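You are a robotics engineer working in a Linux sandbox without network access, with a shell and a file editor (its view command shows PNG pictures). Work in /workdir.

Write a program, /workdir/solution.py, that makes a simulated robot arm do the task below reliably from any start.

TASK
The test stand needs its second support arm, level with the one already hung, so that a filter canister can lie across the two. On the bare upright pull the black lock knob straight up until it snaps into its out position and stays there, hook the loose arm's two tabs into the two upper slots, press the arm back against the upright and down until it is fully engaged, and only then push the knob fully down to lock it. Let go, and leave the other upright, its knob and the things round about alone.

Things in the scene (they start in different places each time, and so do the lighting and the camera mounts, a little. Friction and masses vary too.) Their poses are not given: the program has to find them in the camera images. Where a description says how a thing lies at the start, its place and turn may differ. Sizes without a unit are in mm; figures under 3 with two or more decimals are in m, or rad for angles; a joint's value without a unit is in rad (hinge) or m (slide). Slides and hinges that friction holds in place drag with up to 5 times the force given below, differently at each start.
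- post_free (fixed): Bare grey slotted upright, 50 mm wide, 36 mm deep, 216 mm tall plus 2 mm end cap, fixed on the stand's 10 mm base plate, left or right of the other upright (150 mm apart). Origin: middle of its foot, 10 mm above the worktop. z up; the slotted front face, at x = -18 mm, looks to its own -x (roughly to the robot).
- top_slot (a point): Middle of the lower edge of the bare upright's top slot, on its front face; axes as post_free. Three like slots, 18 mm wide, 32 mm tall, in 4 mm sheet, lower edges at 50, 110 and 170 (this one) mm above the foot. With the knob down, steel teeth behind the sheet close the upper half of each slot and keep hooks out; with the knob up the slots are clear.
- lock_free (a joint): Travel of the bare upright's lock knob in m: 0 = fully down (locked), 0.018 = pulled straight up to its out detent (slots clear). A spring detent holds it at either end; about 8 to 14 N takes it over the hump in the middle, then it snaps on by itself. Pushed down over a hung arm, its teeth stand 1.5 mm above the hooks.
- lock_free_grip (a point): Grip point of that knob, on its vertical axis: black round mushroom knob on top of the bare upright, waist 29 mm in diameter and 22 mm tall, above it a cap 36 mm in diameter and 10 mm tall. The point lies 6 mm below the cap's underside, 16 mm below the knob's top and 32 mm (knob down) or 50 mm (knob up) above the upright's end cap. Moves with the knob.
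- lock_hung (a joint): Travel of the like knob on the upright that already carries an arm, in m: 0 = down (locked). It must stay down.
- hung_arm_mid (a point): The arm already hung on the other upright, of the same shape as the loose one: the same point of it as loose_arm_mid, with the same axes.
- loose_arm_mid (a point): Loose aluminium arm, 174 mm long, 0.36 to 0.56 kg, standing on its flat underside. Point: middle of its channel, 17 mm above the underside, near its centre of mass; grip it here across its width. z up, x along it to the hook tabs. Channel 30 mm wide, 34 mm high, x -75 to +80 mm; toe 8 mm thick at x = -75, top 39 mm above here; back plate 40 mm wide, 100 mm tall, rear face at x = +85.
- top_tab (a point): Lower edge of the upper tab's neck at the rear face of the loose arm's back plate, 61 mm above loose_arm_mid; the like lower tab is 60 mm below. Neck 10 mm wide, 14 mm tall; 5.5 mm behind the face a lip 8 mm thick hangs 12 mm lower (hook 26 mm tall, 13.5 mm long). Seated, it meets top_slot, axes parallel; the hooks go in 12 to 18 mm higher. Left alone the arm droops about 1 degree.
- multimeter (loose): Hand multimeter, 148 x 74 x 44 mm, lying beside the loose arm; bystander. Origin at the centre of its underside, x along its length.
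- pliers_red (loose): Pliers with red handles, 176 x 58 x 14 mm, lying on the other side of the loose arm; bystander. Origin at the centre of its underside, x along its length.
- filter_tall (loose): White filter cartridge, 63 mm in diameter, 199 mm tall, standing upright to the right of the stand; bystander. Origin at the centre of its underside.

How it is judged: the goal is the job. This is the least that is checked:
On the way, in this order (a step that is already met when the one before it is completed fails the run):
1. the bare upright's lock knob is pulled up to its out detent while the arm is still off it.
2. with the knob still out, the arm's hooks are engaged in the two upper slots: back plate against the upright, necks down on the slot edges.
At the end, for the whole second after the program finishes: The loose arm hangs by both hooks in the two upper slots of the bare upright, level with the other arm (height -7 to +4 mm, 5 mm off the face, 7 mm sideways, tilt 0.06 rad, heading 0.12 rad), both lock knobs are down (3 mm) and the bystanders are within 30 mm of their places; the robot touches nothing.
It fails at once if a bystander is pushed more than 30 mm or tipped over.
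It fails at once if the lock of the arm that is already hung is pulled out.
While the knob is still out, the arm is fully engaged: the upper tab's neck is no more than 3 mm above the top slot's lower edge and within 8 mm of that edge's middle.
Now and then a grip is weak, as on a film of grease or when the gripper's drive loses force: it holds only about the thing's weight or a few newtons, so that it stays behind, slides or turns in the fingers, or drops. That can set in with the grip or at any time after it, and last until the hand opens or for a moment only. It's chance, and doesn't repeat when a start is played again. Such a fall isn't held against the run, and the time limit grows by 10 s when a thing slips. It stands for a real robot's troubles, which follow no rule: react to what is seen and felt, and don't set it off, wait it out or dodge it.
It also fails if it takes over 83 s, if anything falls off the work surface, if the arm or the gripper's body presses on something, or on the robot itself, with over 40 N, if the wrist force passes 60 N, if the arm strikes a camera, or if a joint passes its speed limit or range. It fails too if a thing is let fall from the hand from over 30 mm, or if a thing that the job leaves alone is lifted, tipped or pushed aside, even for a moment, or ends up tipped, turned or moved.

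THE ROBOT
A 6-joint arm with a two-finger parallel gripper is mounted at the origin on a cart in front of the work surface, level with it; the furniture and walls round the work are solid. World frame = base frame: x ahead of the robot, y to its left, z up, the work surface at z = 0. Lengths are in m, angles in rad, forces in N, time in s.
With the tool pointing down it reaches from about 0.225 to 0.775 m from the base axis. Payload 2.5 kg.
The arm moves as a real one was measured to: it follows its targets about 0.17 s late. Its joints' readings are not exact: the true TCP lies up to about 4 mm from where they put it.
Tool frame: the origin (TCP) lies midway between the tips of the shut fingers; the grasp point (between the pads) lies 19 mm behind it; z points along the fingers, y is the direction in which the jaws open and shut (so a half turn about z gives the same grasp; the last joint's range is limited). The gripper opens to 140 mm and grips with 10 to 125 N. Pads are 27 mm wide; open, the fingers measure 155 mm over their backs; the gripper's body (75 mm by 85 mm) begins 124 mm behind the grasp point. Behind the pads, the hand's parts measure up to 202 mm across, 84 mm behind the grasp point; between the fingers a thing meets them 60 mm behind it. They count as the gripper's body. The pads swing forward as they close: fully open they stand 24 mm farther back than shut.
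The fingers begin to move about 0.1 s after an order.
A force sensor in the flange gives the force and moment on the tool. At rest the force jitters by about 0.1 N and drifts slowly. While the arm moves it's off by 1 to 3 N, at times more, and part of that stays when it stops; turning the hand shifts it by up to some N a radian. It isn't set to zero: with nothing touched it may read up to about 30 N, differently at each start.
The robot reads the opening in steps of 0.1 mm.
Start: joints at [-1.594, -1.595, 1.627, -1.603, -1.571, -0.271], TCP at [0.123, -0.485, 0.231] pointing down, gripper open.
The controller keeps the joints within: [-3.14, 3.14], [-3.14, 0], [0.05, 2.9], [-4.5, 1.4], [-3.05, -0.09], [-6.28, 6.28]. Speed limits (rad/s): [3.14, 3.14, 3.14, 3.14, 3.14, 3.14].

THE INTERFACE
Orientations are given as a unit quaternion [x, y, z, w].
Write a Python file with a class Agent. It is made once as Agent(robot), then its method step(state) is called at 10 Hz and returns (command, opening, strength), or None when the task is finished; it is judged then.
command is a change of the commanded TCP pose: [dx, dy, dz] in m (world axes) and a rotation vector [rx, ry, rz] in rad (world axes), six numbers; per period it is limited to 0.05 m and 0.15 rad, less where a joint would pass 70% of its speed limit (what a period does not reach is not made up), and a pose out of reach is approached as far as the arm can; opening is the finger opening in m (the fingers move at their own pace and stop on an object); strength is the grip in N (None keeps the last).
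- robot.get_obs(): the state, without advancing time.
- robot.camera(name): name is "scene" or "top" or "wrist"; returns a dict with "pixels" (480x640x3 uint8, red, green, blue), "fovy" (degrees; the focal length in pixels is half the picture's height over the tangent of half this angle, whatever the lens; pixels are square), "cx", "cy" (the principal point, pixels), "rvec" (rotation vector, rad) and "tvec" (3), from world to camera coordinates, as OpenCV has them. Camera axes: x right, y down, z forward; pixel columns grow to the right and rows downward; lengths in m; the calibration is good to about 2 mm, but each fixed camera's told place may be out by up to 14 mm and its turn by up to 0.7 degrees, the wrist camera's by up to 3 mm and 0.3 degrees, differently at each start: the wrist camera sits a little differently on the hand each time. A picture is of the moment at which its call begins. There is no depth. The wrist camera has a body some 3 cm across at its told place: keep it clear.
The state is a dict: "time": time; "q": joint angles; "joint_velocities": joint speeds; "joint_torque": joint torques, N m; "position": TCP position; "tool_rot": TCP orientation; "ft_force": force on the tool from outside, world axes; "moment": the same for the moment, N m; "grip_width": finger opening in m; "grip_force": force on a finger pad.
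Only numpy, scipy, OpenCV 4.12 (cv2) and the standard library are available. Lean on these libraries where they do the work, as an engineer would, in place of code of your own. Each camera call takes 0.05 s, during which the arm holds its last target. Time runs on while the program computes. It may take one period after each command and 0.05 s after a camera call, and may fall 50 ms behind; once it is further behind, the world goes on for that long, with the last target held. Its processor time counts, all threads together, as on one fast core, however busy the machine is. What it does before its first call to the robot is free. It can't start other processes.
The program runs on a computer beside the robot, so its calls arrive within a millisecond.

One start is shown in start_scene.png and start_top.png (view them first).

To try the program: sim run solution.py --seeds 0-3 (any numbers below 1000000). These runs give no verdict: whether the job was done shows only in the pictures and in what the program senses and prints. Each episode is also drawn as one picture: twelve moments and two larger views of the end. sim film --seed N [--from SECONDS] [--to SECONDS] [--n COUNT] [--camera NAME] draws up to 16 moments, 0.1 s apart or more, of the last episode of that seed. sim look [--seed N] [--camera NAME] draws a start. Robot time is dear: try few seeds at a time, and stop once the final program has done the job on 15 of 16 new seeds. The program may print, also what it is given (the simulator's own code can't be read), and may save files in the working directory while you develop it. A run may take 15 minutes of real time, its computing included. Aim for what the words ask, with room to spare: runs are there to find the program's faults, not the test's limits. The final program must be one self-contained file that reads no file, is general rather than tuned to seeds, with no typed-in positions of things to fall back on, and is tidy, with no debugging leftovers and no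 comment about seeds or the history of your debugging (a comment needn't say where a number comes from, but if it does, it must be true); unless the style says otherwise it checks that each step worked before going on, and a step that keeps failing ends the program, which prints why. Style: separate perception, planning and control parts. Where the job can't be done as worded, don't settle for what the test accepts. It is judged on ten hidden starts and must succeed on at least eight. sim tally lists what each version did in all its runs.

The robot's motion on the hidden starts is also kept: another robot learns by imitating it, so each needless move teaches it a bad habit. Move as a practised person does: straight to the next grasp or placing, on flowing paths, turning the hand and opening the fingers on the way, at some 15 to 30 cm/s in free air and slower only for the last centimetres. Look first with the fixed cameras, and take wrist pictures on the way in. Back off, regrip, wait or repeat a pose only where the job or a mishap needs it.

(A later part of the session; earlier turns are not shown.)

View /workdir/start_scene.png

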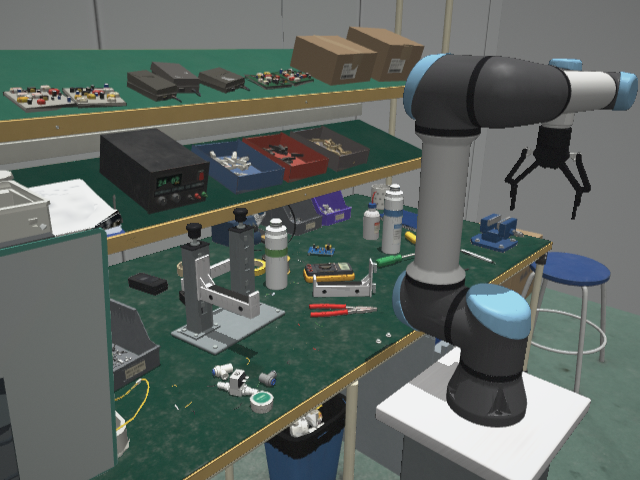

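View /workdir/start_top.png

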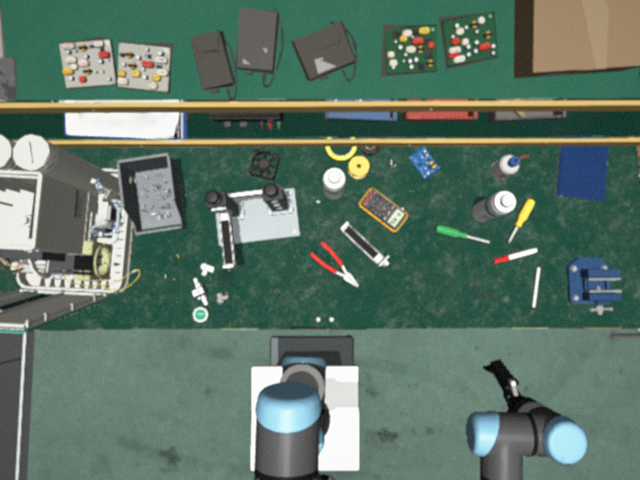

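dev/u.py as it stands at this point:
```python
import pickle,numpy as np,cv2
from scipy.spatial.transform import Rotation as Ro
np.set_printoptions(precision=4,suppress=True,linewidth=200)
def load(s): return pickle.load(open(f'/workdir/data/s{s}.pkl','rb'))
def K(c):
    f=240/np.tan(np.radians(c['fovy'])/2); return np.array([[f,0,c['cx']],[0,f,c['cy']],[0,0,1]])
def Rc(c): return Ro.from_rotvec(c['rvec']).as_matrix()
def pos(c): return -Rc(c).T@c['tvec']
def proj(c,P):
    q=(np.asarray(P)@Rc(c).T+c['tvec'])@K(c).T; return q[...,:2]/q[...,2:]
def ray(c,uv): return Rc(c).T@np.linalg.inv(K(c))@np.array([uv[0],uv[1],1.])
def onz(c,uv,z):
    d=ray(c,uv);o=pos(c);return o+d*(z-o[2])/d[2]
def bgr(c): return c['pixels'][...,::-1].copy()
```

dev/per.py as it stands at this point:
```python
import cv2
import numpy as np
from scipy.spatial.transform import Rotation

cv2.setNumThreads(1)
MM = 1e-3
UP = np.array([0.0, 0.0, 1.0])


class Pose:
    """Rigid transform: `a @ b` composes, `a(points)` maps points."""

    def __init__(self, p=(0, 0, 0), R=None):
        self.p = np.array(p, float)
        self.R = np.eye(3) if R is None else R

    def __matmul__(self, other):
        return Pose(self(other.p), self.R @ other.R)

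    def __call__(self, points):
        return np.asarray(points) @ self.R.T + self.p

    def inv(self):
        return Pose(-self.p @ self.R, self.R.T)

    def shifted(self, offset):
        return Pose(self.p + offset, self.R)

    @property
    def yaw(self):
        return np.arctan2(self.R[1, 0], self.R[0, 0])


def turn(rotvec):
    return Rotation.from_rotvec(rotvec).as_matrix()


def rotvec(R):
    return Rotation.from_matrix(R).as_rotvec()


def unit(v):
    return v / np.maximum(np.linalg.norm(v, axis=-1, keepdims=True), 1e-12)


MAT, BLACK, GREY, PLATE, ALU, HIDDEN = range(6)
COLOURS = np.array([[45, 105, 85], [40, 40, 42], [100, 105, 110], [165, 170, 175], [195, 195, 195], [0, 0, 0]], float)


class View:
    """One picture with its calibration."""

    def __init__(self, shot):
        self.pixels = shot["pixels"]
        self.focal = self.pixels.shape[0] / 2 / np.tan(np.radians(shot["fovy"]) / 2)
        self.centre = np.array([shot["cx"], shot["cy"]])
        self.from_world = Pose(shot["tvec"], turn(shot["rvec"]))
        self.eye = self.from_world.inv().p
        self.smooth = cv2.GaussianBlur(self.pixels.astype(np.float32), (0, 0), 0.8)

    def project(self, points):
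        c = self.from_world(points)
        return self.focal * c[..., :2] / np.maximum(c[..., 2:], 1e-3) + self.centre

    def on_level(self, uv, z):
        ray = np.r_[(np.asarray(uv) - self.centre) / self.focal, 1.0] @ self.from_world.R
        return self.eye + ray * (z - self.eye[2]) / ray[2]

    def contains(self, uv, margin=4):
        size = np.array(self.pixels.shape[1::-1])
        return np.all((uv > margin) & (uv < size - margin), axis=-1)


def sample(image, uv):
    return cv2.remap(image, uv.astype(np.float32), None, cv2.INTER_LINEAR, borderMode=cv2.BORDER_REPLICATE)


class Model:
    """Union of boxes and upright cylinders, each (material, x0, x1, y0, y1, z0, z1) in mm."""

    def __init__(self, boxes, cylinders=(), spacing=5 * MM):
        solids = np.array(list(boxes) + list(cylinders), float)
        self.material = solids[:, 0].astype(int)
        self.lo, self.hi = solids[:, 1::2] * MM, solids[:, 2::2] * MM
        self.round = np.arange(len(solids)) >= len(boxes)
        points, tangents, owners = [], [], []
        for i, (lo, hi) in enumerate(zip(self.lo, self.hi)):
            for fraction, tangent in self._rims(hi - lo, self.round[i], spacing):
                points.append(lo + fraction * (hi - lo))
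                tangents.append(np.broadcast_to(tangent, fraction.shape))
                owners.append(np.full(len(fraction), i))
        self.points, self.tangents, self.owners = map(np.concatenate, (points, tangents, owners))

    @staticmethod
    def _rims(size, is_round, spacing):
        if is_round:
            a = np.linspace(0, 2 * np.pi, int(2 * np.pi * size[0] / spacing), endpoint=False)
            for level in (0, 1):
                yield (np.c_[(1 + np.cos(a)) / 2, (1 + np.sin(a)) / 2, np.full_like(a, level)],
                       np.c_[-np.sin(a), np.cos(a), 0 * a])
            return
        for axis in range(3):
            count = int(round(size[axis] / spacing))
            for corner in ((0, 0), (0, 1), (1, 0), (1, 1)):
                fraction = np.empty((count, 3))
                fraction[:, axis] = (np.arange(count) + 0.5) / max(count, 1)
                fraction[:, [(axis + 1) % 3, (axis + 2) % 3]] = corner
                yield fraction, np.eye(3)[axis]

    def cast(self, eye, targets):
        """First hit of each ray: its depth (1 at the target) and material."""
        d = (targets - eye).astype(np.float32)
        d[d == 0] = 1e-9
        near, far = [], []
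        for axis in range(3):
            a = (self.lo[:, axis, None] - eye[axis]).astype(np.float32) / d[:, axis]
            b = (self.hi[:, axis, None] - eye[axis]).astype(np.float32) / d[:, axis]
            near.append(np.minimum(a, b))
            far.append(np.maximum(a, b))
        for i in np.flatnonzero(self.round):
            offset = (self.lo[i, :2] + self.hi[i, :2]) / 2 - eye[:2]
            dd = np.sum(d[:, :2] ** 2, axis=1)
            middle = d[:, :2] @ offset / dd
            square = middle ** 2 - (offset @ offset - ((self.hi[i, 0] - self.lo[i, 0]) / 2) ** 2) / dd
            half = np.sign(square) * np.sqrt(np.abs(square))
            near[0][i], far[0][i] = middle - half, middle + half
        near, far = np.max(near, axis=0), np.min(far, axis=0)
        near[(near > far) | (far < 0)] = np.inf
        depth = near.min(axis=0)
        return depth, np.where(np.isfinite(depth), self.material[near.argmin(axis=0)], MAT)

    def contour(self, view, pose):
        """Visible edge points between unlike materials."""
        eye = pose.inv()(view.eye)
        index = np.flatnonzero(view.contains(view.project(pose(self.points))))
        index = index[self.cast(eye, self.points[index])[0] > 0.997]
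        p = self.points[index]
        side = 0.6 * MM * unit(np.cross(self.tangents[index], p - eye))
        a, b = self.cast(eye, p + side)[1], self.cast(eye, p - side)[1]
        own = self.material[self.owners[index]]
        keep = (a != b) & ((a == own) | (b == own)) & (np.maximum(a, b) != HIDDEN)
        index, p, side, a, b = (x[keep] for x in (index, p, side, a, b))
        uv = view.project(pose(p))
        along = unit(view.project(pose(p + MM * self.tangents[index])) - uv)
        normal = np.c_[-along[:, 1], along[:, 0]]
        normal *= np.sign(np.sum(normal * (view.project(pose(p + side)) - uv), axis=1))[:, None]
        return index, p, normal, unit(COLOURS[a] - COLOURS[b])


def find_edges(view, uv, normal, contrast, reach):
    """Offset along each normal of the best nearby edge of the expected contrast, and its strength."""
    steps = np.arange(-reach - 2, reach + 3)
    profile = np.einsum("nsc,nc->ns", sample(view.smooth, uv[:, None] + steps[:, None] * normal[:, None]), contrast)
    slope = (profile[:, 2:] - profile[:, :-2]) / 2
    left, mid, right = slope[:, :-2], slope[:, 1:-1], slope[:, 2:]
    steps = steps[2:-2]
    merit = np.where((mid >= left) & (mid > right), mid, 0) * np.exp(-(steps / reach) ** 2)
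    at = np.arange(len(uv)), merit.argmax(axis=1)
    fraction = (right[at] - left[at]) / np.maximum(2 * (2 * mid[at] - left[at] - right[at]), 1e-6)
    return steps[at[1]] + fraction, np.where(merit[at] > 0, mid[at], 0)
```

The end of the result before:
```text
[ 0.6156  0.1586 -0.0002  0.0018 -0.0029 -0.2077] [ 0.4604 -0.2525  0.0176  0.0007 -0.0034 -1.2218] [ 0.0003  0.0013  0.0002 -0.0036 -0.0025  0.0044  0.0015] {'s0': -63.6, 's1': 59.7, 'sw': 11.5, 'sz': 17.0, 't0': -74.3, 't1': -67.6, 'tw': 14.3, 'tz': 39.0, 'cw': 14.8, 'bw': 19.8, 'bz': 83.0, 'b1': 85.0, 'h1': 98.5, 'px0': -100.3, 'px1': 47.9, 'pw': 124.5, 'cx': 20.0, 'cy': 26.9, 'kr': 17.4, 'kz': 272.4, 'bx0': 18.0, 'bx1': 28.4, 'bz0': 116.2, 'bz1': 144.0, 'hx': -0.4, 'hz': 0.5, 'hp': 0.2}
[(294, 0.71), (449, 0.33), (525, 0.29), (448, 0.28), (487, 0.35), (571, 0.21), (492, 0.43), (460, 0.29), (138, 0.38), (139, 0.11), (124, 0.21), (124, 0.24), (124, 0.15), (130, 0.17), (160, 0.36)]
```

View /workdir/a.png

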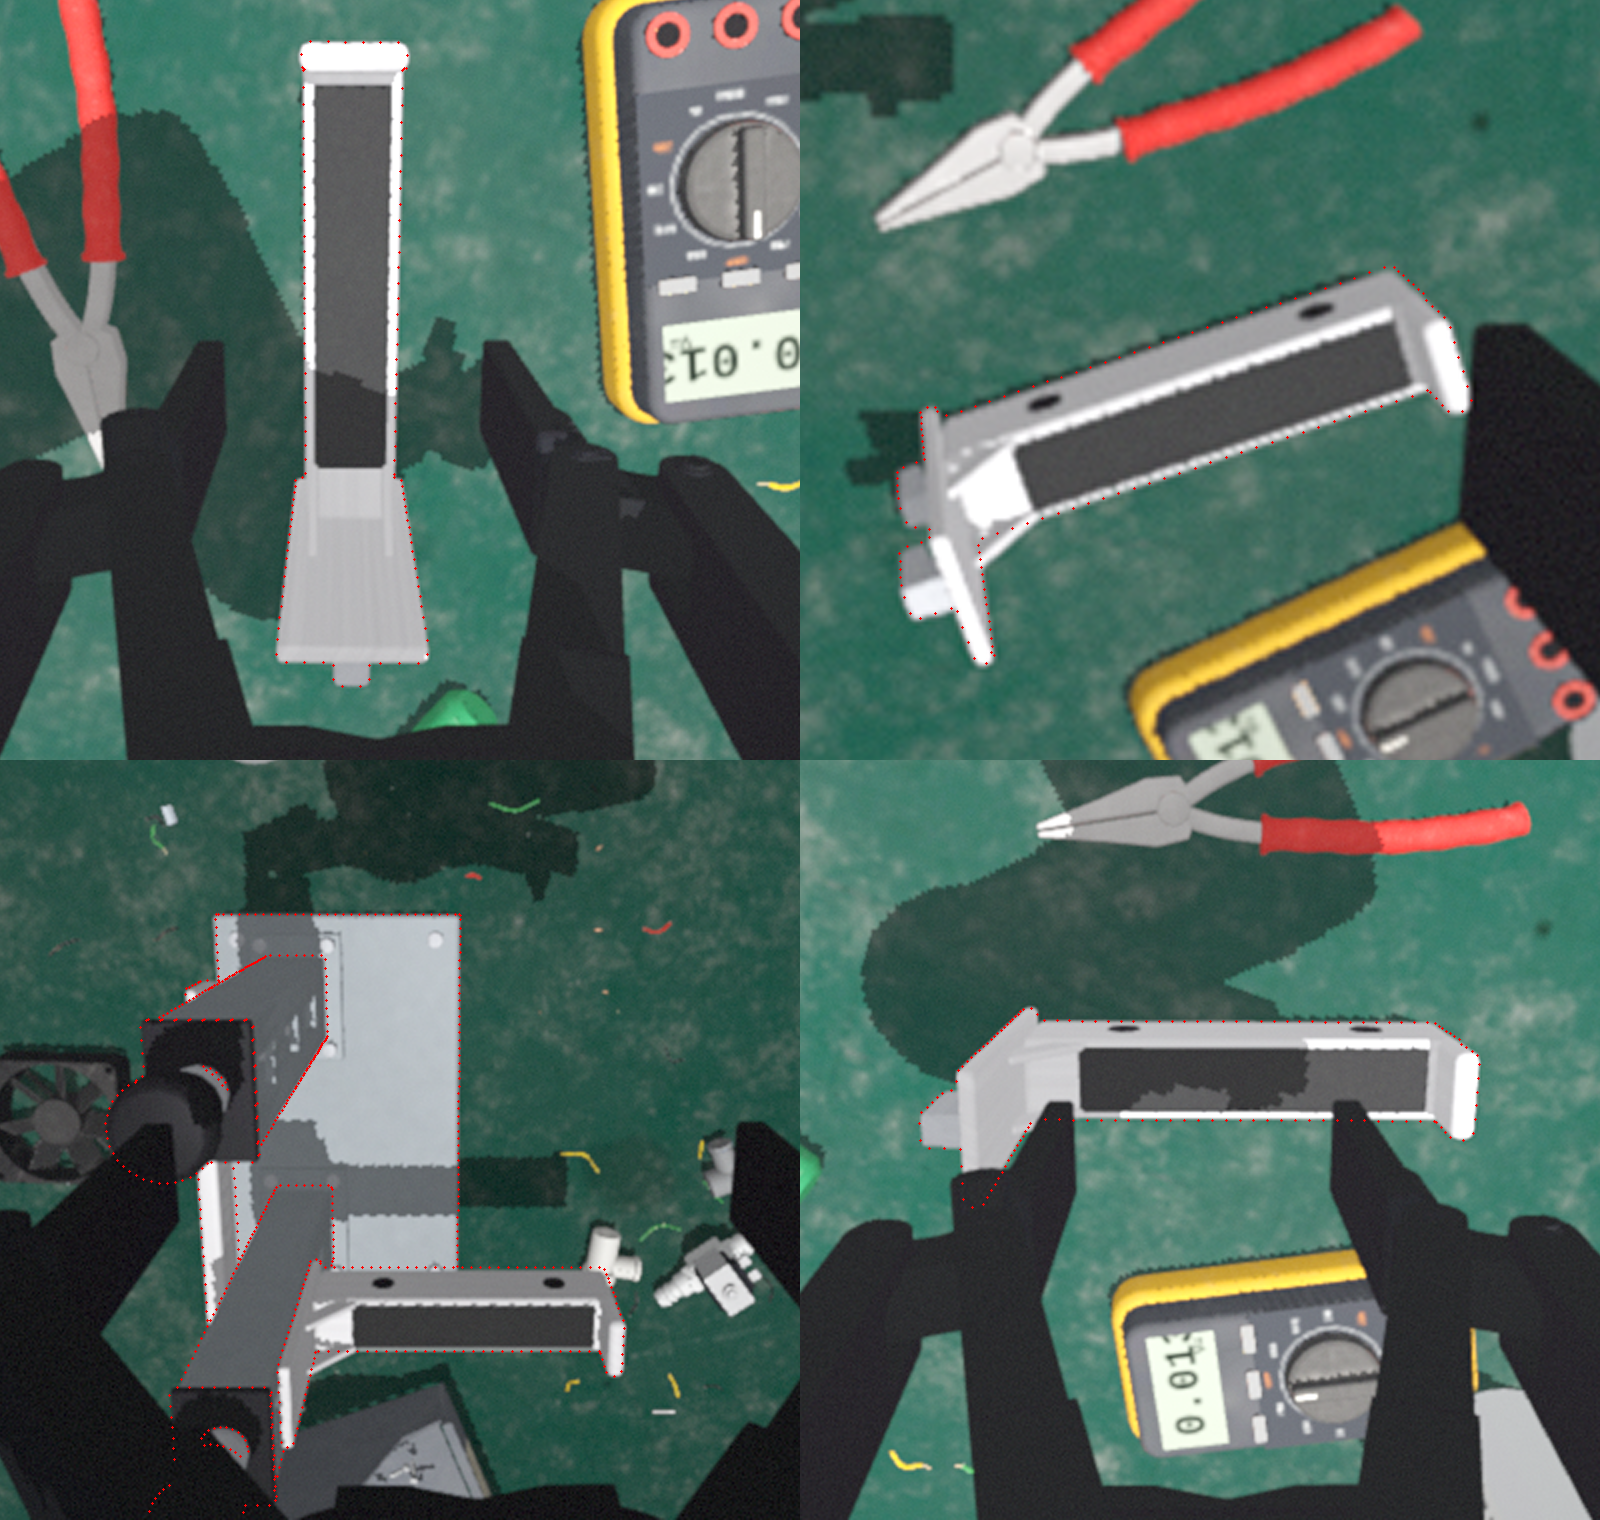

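```bash
cd /workdir/dev; cat > p1.py <<'E'
"""Hang the loose support arm on the test stand's bare upright and lock it.

Perception fits solid models of the parts to image edges, planning turns the
fitted poses into timed, rounded paths, control follows them under force
guards, and the job strings the checked steps together.
"""
from collections import namedtuple

import cv2
import numpy as np
from scipy.spatial.transform import Rotation

cv2.setNumThreads(1)

# ------------------------------------------------------------------ geometry

MM = 1e-3
X, Y, Z = np.eye(3)


class Pose:
    """Rigid transform: `a @ b` composes, `a(points)` maps points."""

    def __init__(self, p=(0, 0, 0), R=None):
        self.p = np.array(p, float)
        self.R = np.eye(3) if R is None else R

    def __matmul__(self, other):
        return Pose(self(other.p), self.R @ other.R)

    def __call__(self, points):
        return np.asarray(points) @ self.R.T + self.p

    def inv(self):
        return Pose(-self.p @ self.R, self.R.T)

    def shifted(self, offset):
        return Pose(self.p + offset, self.R)

    @property
    def yaw(self):
        return np.arctan2(self.R[1, 0], self.R[0, 0])


def turn(vector):
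    return Rotation.from_rotvec(vector).as_matrix()


def rotvec(R):
    return Rotation.from_matrix(R).as_rotvec()


def norm(v):
    return np.linalg.norm(v, axis=-1)


def unit(v):
    return v / np.maximum(norm(v), 1e-12)[..., None]


def wrap(angle):
    return (angle + np.pi) % (2 * np.pi) - np.pi


# --------------------------------------------------------------------- parts
# Solids are (material, x0, x1, y0, y1, z0, z1) in mm. The stand's frame lies on
# the worktop midway between the uprights; the arm's frame is loose_arm_mid.

MAT, BLACK, GREY, PLATE, BRIGHT = range(5)
COLOURS = np.array([[45, 105, 85], [40, 40, 42], [100, 105, 110], [165, 170, 175], [195, 195, 195]], float)

ARM_BOXES = [
    (BRIGHT, -74.5, 80, -14.9, 14.9, -17, 17),      # channel
    (BLACK, -63.5, 59.5, -11.5, 11.5, 17, 17.7),    # strip on its top
    (BRIGHT, -74.5, -67.5, -14.5, 14.5, 17, 39),    # toe
    (BRIGHT, 80, 85, -19.8, 19.8, -17, 82.5),       # back plate
    (BRIGHT, 85, 98.5, -5, 5, 49, 75),              # upper hook
    (BRIGHT, 85, 98.5, -5, 5, -11, 15),             # lower hook
]
FILTER_CYLINDERS = [(BRIGHT, -31.5, 31.5, -31.5, 31.5, 0, 175), (BRIGHT, -18, 18, -18, 18, 175, 199)]

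POST_Y = 75 * MM
SEAT = np.array([-103, 0, 119]) * MM    # middle of a seated arm, from its upright's axis at worktop level
ARM_REST = 17 * MM                      # height of the arm's middle when it stands on the worktop
HOOK_LENGTH = 13.5 * MM
HOOK_RISE = 15 * MM                     # the hooks pass the slots this far above the seat
KNOB_GRIP, KNOB_TOP, KNOB_TRAVEL = 260 * MM, 276 * MM, 18 * MM


def knob_cylinders(y, lift=0.0):
    return [(BLACK, -17.5, 17.5, y - 17.5, y + 17.5, 266 + lift, 272.5 + lift),
            (BLACK, -14.5, 14.5, y - 14.5, y + 14.5, 244 + lift, 266 + lift),
            (GREY, -6, 6, y - 6, y + 6, 233, 244 + lift),
            (GREY, -10, 10, y - 10, y + 10, 228, 233)]


def stand_solids(side, lift=0.0):
    """Boxes and cylinders of the stand, its bare upright on the left (+1) or right (-1)."""
    bare = side * POST_Y / MM
    boxes = [(PLATE, -100, 48, -124.5, 124.5, 0, 10), (BRIGHT, 18, 28, -100, 100, 116, 144)]
    for y in (bare, -bare):
        boxes += [(GREY, -18, 18, y - 25, y + 25, 10, 226), (BLACK, -20, 20, y - 27, y + 27, 226, 228)]
    hung = np.repeat(SEAT / MM - bare * Y, 2)
    boxes += [(box[0], *(box[1:] + hung)) for box in ARM_BOXES[:4]]
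    return boxes, knob_cylinders(bare, lift / MM) + knob_cylinders(-bare)


# ---------------------------------------------------------------- perception

def sample(image, uv):
    return cv2.remap(image, uv.astype(np.float32), None, cv2.INTER_LINEAR, borderMode=cv2.BORDER_REPLICATE)


class View:
    """One picture with its calibration."""

    def __init__(self, shot):
        self.pixels = shot["pixels"].astype(np.float32)
        self.smooth = cv2.GaussianBlur(self.pixels, (0, 0), 0.8)
        self.focal = self.pixels.shape[0] / 2 / np.tan(np.radians(shot["fovy"]) / 2)
        self.centre = np.array([shot["cx"], shot["cy"]])
        self.from_world = Pose(shot["tvec"], turn(shot["rvec"]))
        self.eye = self.from_world.inv().p
        self.fingertips = None

    def project(self, points):
        c = self.from_world(points)
        return self.focal * c[..., :2] / np.maximum(c[..., 2:], 1e-3) + self.centre

    def shows(self, uv):
        """Which pixels lie inside the picture and clear of the fingers."""
        height, width = self.pixels.shape[:2]
        seen = np.all((uv > 4) & (uv < (width - 4, height - 4)), axis=-1)
        if self.fingertips is not None:
            (u0, v0), (u1, _) = self.fingertips
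            outward = np.abs(uv[:, 0] - (u0 + u1) / 2) - abs(u1 - u0) / 2
            seen &= (outward < -6) | (uv[:, 1] < v0 - 8 + 0.3 * np.maximum(outward - 20, 0))
            seen &= uv[:, 1] < height - 25
        return seen

    def gradient(self, blur):
        """Contrast-limited gradient of the red channel, in which the green mat is dark."""
        red = cv2.GaussianBlur(np.ascontiguousarray(self.pixels[..., 0]), (0, 0), blur)
        gx, gy = (cv2.Sobel(red, cv2.CV_32F, *order, scale=blur / 8) for order in ((1, 0), (0, 1)))
        size = cv2.magnitude(gx, gy) + 8
        return cv2.merge([gx / size, gy / size])


Contour = namedtuple("Contour", "points uv normal contrast")


class Model:
    """Union of boxes and upright cylinders, with points strung along its edges."""

    def __init__(self, boxes, cylinders=(), spacing=6 * MM):
        solids = np.array(list(boxes) + list(cylinders), float)
        self.material = solids[:, 0].astype(int)
        self.lo, self.hi = solids[:, 1::2] * MM, solids[:, 2::2] * MM
        self.round = np.arange(len(solids)) >= len(boxes)
        points, tangents, materials = [], [], []
        for lo, hi, is_round, material in zip(self.lo, self.hi, self.round, self.material):
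            for fraction, tangent in (self._rims if is_round else self._edges)(hi - lo, spacing):
                points.append(lo + fraction * (hi - lo))
                tangents.append(np.broadcast_to(tangent, fraction.shape))
                materials.append(np.full(len(fraction), material))
        self.points, self.tangents, self.point_material = map(np.concatenate, (points, tangents, materials))

    @staticmethod
    def _rims(size, spacing):
        a = np.linspace(0, 2 * np.pi, int(2 * np.pi * size[0] / spacing), endpoint=False)
        for level in (0, 1):
            yield (np.c_[(1 + np.cos(a)) / 2, (1 + np.sin(a)) / 2, np.full_like(a, level)],
                   np.c_[-np.sin(a), np.cos(a), np.zeros_like(a)])

    @staticmethod
    def _edges(size, spacing):
        for axis in range(3):
            count = int(round(size[axis] / spacing))
            for corner in ((0, 0), (0, 1), (1, 0), (1, 1)):
                fraction = np.empty((count, 3))
                fraction[:, axis] = (np.arange(count) + 0.5) / max(count, 1)
                fraction[:, [(axis + 1) % 3, (axis + 2) % 3]] = corner
                yield fraction, np.eye(3)[axis]

    def cast(self, eye, targets):
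        """First hit of each ray: its depth (1 at the target) and its material."""
        d = (targets - eye).astype(np.float32).T
        d[d == 0] = 1e-9
        a, b = ((bound - eye).astype(np.float32).T[:, :, None] / d[:, None] for bound in (self.lo, self.hi))
        near, far = np.minimum(a, b), np.maximum(a, b)
        length = d[0] ** 2 + d[1] ** 2
        for i in np.flatnonzero(self.round):
            offset = (self.lo[i, :2] + self.hi[i, :2]) / 2 - eye[:2]
            radius = (self.hi[i, 0] - self.lo[i, 0]) / 2
            middle = offset @ d[:2] / length
            square = middle ** 2 - (offset @ offset - radius ** 2) / length
            half = np.sign(square) * np.sqrt(np.abs(square))
            near[0, i], far[0, i] = middle - half, middle + half
        near, far = near.max(axis=0), far.min(axis=0)
        near[(near > far) | (far < 0)] = np.inf
        depth = near.min(axis=0)
        return depth, np.where(np.isfinite(depth), self.material[near.argmin(axis=0)], MAT)

    def contour(self, view, pose):
        """Visible edge points between unlike materials, with the colour step expected across each."""
        eye = pose.inv()(view.eye)
        index = np.flatnonzero(view.shows(view.project(pose(self.points))))
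        index = index[self.cast(eye, self.points[index])[0] > 0.997]
        p, own = self.points[index], self.point_material[index]
        across = 0.6 * MM * unit(np.cross(self.tangents[index], p - eye))
        a, b = self.cast(eye, p + across)[1], self.cast(eye, p - across)[1]
        keep = (a != b) & ((a == own) | (b == own))
        index, p, across, a, b = (v[keep] for v in (index, p, across, a, b))
        uv = view.project(pose(p))
        along = unit(view.project(pose(p + MM * self.tangents[index])) - uv)
        normal = np.c_[-along[:, 1], along[:, 0]]
        normal *= np.sign(np.sum(normal * (view.project(pose(p + across)) - uv), axis=1))[:, None]
        return Contour(p, uv, normal, unit(COLOURS[a] - COLOURS[b]))

    def distance(self, points):
        """Least distance from the points to the solids' bounding boxes."""
        gap = np.maximum(self.lo[:, None] - points, points - self.hi[:, None])
        return norm(np.maximum(gap, 0)).min()


def find_edges(view, contour, reach):
    """Pixel offset along each normal to a nearby edge of the expected contrast; NaN where there is none."""
    if not len(contour.uv):
        return np.empty(0)
    steps = np.arange(-reach - 2, reach + 3)
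    colours = sample(view.smooth, contour.uv[:, None] + steps[:, None] * contour.normal[:, None])
    profile = np.einsum("nsc,nc->ns", colours, contour.contrast)
    slope = (profile[:, 2:] - profile[:, :-2]) / 2
    left, mid, right, steps = slope[:, :-2], slope[:, 1:-1], slope[:, 2:], steps[2:-2]
    merit = np.where((mid >= left) & (mid > right) & (mid > 6), mid, 0) * np.exp(-(steps / reach) ** 2)
    at = np.arange(len(merit)), merit.argmax(axis=1)
    fraction = (right[at] - left[at]) / np.maximum(2 * (2 * mid[at] - left[at] - right[at]), 1e-6)
    return np.where(merit[at] > 0, steps[at[1]] + fraction, np.nan)


def support(view, model, pose):
    """Share of the model's visible edge points that the picture confirms."""
    offsets = find_edges(view, model.contour(view, pose), 3)
    return np.sum(np.abs(offsets) < 1.3) / max(len(offsets), 30)


def scan(view, gradient, model, pose, span, step, yaws=(0.0,)):
    """Best match of the model's contour over a level grid of shifts and turns: (score, pose)."""
    contour = model.contour(view, pose)
    use = np.flatnonzero(np.abs(contour.contrast[:, 0]) > 0.4)
    if len(use) < 10:
        return 0.0, pose
    use = use[::1 + len(use) // 200]
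    facing = (contour.normal * np.sign(contour.contrast[:, :1]))[use].astype(np.float32)
    ticks = np.arange(-span, span + step / 2, step)
    shifts = np.stack(np.meshgrid(ticks, ticks, [0.0]), axis=-1).reshape(-1, 3)
    moves = (shifts @ view.from_world.R.T).astype(np.float32)
    best = -1.0, pose
    for yaw in yaws:
        turned = Pose(pose.p, turn(yaw * Z) @ pose.R)
        c = view.from_world(turned(contour.points[use])).astype(np.float32)
        scale = np.float32(view.focal) / (moves[:, 2:] + c[:, 2])
        uv = cv2.merge([(moves[:, [i]] + c[:, i]) * scale + np.float32(view.centre[i]) for i in (0, 1)])
        scores = sample(gradient, uv).reshape(len(shifts), -1) @ facing.ravel() / len(use)
        if scores.max() > best[0]:
            best = scores.max(), turned.shifted(shifts[scores.argmax()])
    return best


def align(model, view, pose, prior, slack, earlier=(), reaches=(7, 4, 3)):
    """Robust Gauss-Newton fit of a pose to edges, held to `prior` by `slack` (m and rad, model axes).

    Returns the pose and this view's matches; matches of `earlier` views count too, the older the less.
    """
    matches = None
    for reach in reaches:
        contour = model.contour(view, pose)
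        offsets = find_edges(view, contour, reach)
        found = np.isfinite(offsets)
        lines = np.sum(contour.uv * contour.normal, axis=1) + offsets
        matches = view, contour.points[found], contour.normal[found], lines[found]
        for _ in range(3):
            hessian = np.diag(1 / np.square(slack))
            slope = hessian @ np.r_[(pose.p - prior.p) @ pose.R, rotvec(prior.R.T @ pose.R)]
            for age, (seen, points, normal, line) in enumerate([matches, *earlier[::-1]]):
                to_camera = seen.from_world @ pose
                c = to_camera(points)
                flat = c[:, :2] / c[:, 2:]
                error = np.sum((seen.focal * flat + seen.centre) * normal, axis=1) - line
                pull = (np.c_[normal, -np.sum(normal * flat, axis=1)] * seen.focal / c[:, 2:]) @ to_camera.R
                jacobian = np.c_[pull, np.cross(points, pull)]
                weight = 0.5 ** (age + 1) / (1 + (error / (0.22 * reach)) ** 2)
                hessian += jacobian.T * weight @ jacobian
                slope += jacobian.T @ (weight * error)
            change = -np.linalg.solve(hessian, slope)
            pose = pose @ Pose(change[:3], turn(change[3:]))
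    return pose, matches


class Tracker:
    """Pose of a resting part: a rough guess, sharpened by wrist pictures."""

    SLACK = np.array([0.03, 0.03, 0.004, 0.005, 0.005, 0.1])

    def __init__(self, model, guess):
        self.model, self.guess, self.pose = model, guess, guess
        self.matches = []

    def update(self, view):
        pose = self.pose
        if not self.matches:
            pose = scan(view, view.gradient(2.5), self.model, pose, 39 * MM, 3 * MM, (-0.035, 0, 0.035))[1]
        pose, matches = align(self.model, view, pose, self.guess, self.SLACK, self.matches[-2:])
        if support(view, self.model, pose) > 0.5:
            self.pose = pose
            self.matches.append(matches)


class Overhead:
    """Rough search for the parts in the top camera's picture."""

    PIXEL = 3 * MM
    AREA = (0.24, 0.78), (-0.60, 0.42)      # the reachable stretch of the worktop
    YAWS = np.radians(np.arange(0, 180, 6))

    def __init__(self):
        self.arm = Model(ARM_BOXES)
        self.filter = Model([], FILTER_CYLINDERS)
        self.stands = {side: Model(*stand_solids(side), spacing=8 * MM) for side in (1, -1)}
        ticks = [np.arange(*limits, self.PIXEL) for limits in self.AREA]
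        self.grid = np.stack(np.meshgrid(*ticks, [2 * ARM_REST], indexing="ij"), axis=-1)[:, :, 0]
        self.templates = [self._template(yaw) for yaw in self.YAWS]

    def _template(self, yaw):
        """Zero-sum kernel for a dark strip with a bright rim on a dark ground."""
        ticks = (np.arange(-91, 92) * self.PIXEL / 3) / MM
        u, v = np.meshgrid(ticks, ticks, indexing="ij")
        along, across = np.abs(u * np.cos(yaw) + v * np.sin(yaw)), np.abs(v * np.cos(yaw) - u * np.sin(yaw))
        body = (along < 76) & (across < 16)
        strip = (along < 60) & (across < 10.5)
        ground = (along < 76) & (across < 23) & ~body
        rim = body & ~strip
        kernel = rim / rim.sum() - 0.6 * strip / strip.sum() - 0.4 * ground / ground.sum()
        return 9 * cv2.resize(kernel.astype(np.float32), (61, 61), interpolation=cv2.INTER_AREA)

    def _strips(self, view, count):
        """Image-plane candidates for an arm's top: (point at grid level, yaw modulo a half turn)."""
        flat = np.sqrt(sample(view.pixels.min(axis=2), view.project(self.grid)))
        responses = np.array([cv2.filter2D(flat, -1, kernel) for kernel in self.templates])
        best = responses.max(axis=0)
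        for _ in range(count):
            i, j = np.unravel_index(best.argmax(), best.shape)
            yield self.grid[i, j], self.YAWS[responses[:, i, j].argmax()]
            cv2.circle(best, (int(j), int(i)), 20, -1.0, -1)

    def survey(self, view):
        """Poses of the stand, the loose arm and the filter, and the side of the bare upright."""
        gradient = view.gradient(1.0)
        turns = np.radians([-4, -2, 0, 2, 4])
        stands, arms = [], []
        for point, yaw in self._strips(view, 4):
            raised = view.eye + (point - view.eye) * (view.eye[2] - SEAT[2] - ARM_REST) / (view.eye[2] - point[2])
            R = turn(wrap(2 * yaw) / 2 * Z)
            for side, model in self.stands.items():
                guess = Pose(raised - R @ (SEAT + ARM_REST * Z - side * POST_Y * Y), R)
                stands.append((*scan(view, gradient, model, guess, 9 * MM, 3 * MM, turns), side))
            for heading in (yaw, yaw + np.pi):
                guess = Pose(point - ARM_REST * Z, turn(heading * Z))
                arms.append(scan(view, gradient, self.arm, guess, 12 * MM, 2 * MM, turns))
        stand_score, stand, side = max(stands, key=lambda found: found[0])
        arms = [found for found in arms if norm(found[1].p - stand(SEAT - side * POST_Y * Y)) > 0.14]
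        arm_score, arm = max(arms, key=lambda found: found[0])
        beside = stand @ Pose([0, -0.28, 0])
        filter_score, canister = scan(view, view.gradient(1.5), self.filter, beside, 0.13, 5 * MM)
        self.dbg = stand_score, arm_score, filter_score, sorted([round(float(s[0]),2) for s in stands])[-2], sorted([round(float(s[0]),2) for s in arms])[-2]
        return stand, side, arm, canister
E
cat > t_top.py <<'E'
from u import load,np,cv2
from p1 import *
import time
O=Overhead();T=[]
for s in range(24):
    t=time.process_time();v=View(load(s)['top']);st,side,arm,f=O.survey(v);t=time.process_time()-t
    print(s,round(t,3),side,st.p[:2],round(np.degrees(st.yaw)),arm.p[:2],round(np.degrees(arm.yaw)),st.inv()(f.p)[:2],round(norm(f.p-arm.p),3),np.array(O.dbg))
    im=cv2.resize(v.pixels[120:330,160:480,::-1].astype('uint8'),None,fx=1.5,fy=1.5)
    for m,p,c in((O.stands[side],st,(0,0,255)),(O.arm,arm,(255,0,255)),(O.filter,f,(255,0,0))):
        for q in m.contour(v,p).uv: cv2.circle(im,tuple(int(round(a)) for a in (q-[160,120]+.5)*1.5-.5),0,c,-1)
    T.append(im)
cv2.imwrite('../a.png',np.vstack([np.hstack(T[4*k:4*k+4]) for k in range(6)]))
E
OMP_NUM_THREADS=1 python t_top.py
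```

View /workdir/a.png

```text
0 0.25 -1 [0.6287 0.1551] -12 [ 0.464 -0.256] -70 [ 0.0182 -0.2455] 0.213 [0.5934 0.6407 0.8279 0.34   0.48  ]
1 0.223 -1 [0.6056 0.2139] 8 [ 0.459 -0.165] 22 [ 0.0374 -0.2651] 0.252 [0.5942 0.6139 0.8298 0.31   0.41  ]
2 0.219 1 [0.5834 0.1502] -12 [ 0.461 -0.273] -30 [ 0.0399 -0.2511] 0.202 [0.5403 0.6534 0.8237 0.26   0.45  ]
3 0.237 -1 [0.574  0.0795] 2 [ 0.427 -0.239] -148 [ 0.0362 -0.2462] 0.206 [0.5873 0.6161 0.806  0.3    0.4   ]
4 0.228 1 [0.6309 0.1846] -6 [ 0.543 -0.192] -136 [ 0.0272 -0.252 ] 0.153 [0.5844 0.5915 0.7804 0.34   0.41  ]
5 0.232 1 [0.6379 0.1066] -6 [ 0.447 -0.191] -80 [ 0.0455 -0.235 ] 0.22 [0.5352 0.5685 0.6826 0.3    0.38  ]
6 0.229 1 [0.6369 0.1528] -2 [ 0.507 -0.162] 174 [ 0.0438 -0.2435] 0.18 [0.5486 0.5828 0.7991 0.29   0.41  ]
7 0.222 -1 [0.6147 0.1227] -6 [ 0.444 -0.18 ] -32 [ 0.0322 -0.2515] 0.184 [0.6326 0.6311 0.7913 0.34   0.44  ]
8 0.217 1 [0.5938 0.1621] -10 [ 0.416 -0.329] -16 [ 0.0211 -0.256 ] 0.282 [0.5571 0.6226 0.7951 0.3    0.47  ]
9 0.214 1 [0.5992 0.1816] -8 [ 0.489 -0.228] 18 [ 0.0241 -0.2362] 0.201 [0.5867 0.596  0.7938 0.28   0.38  ]
10 0.204 1 [0.5969 0.2122] -6 [ 0.43  -0.176] -90 [ 0.0222 -0.2525] 0.212 [0.6356 0.5868 0.82   0.33   0.39  ]
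11 0.205 1 [0.5626 0.181 ] -12 [ 0.403 -0.304] 142 [ 0.0262 -0.2591] 0.262 [0.5912 0.6379 0.8133 0.31   0.48  ]
12 0.22 1 [0.6221 0.0339] 4 [ 0.437 -0.26 ] -40 [ 0.0227 -0.2415] 0.232 [0.509  0.6288 0.7958 0.25   0.42  ]
13 0.228 -1 [0.624  0.1324] -6 [ 0.461 -0.188] -12 [ 0.0311 -0.2415] 0.186 [0.6451 0.6104 0.7957 0.33   0.41  ]
14 0.226 1 [0.5595 0.1399] -8 [ 0.422 -0.243] 30 [ 0.046  -0.2483] 0.199 [0.6059 0.5719 0.8148 0.3    0.41  ]
15 0.224 1 [0.6081 0.1185] -12 [ 0.394 -0.297] 174 [ 0.0479 -0.2647] 0.253 [0.5715 0.5771 0.7492 0.35   0.36  ]
16 0.208 -1 [0.5857 0.002 ] -4 [ 0.426 -0.318] 68 [ 0.0421 -0.237 ] 0.203 [0.6128 0.6221 0.7929 0.31   0.42  ]
17 0.208 1 [0.5719 0.1216] -4 [ 0.461 -0.35 ] -50 [ 0.0474 -0.2416] 0.268 [0.5615 0.6083 0.7812 0.28   0.44  ]
18 0.211 1 [0.5932 0.2141] -10 [ 0.453 -0.202] 72 [ 0.0432 -0.2368] 0.226 [0.5757 0.5693 0.8071 0.25   0.44  ]
19 0.216 1 [0.6278 0.2036] -10 [ 0.506 -0.204] 134 [ 0.0351 -0.2484] 0.194 [0.6029 0.6064 0.7725 0.3    0.44  ]
20 0.212 1 [0.6297 0.0568] 0 [ 0.468 -0.279] 102 [ 0.025 -0.265] 0.2 [0.4849 0.575  0.822  0.3    0.43  ]
21 0.214 1 [0.5897 0.2174] -10 [ 0.436 -0.225] -118 [ 0.0235 -0.2403] 0.243 [0.567  0.5638 0.7934 0.29   0.39  ]
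22 0.219 1 [0.6043 0.186 ] 4 [ 0.503 -0.263] -36 [ 0.0263 -0.2618] 0.24 [0.543  0.6381 0.7999 0.31   0.46  ]
23 0.214 -1 [0.591  0.1966] -10 [ 0.479 -0.219] -84 [ 0.031  -0.2542] 0.188 [0.5856 0.5995 0.8282 0.31   0.41  ]
```

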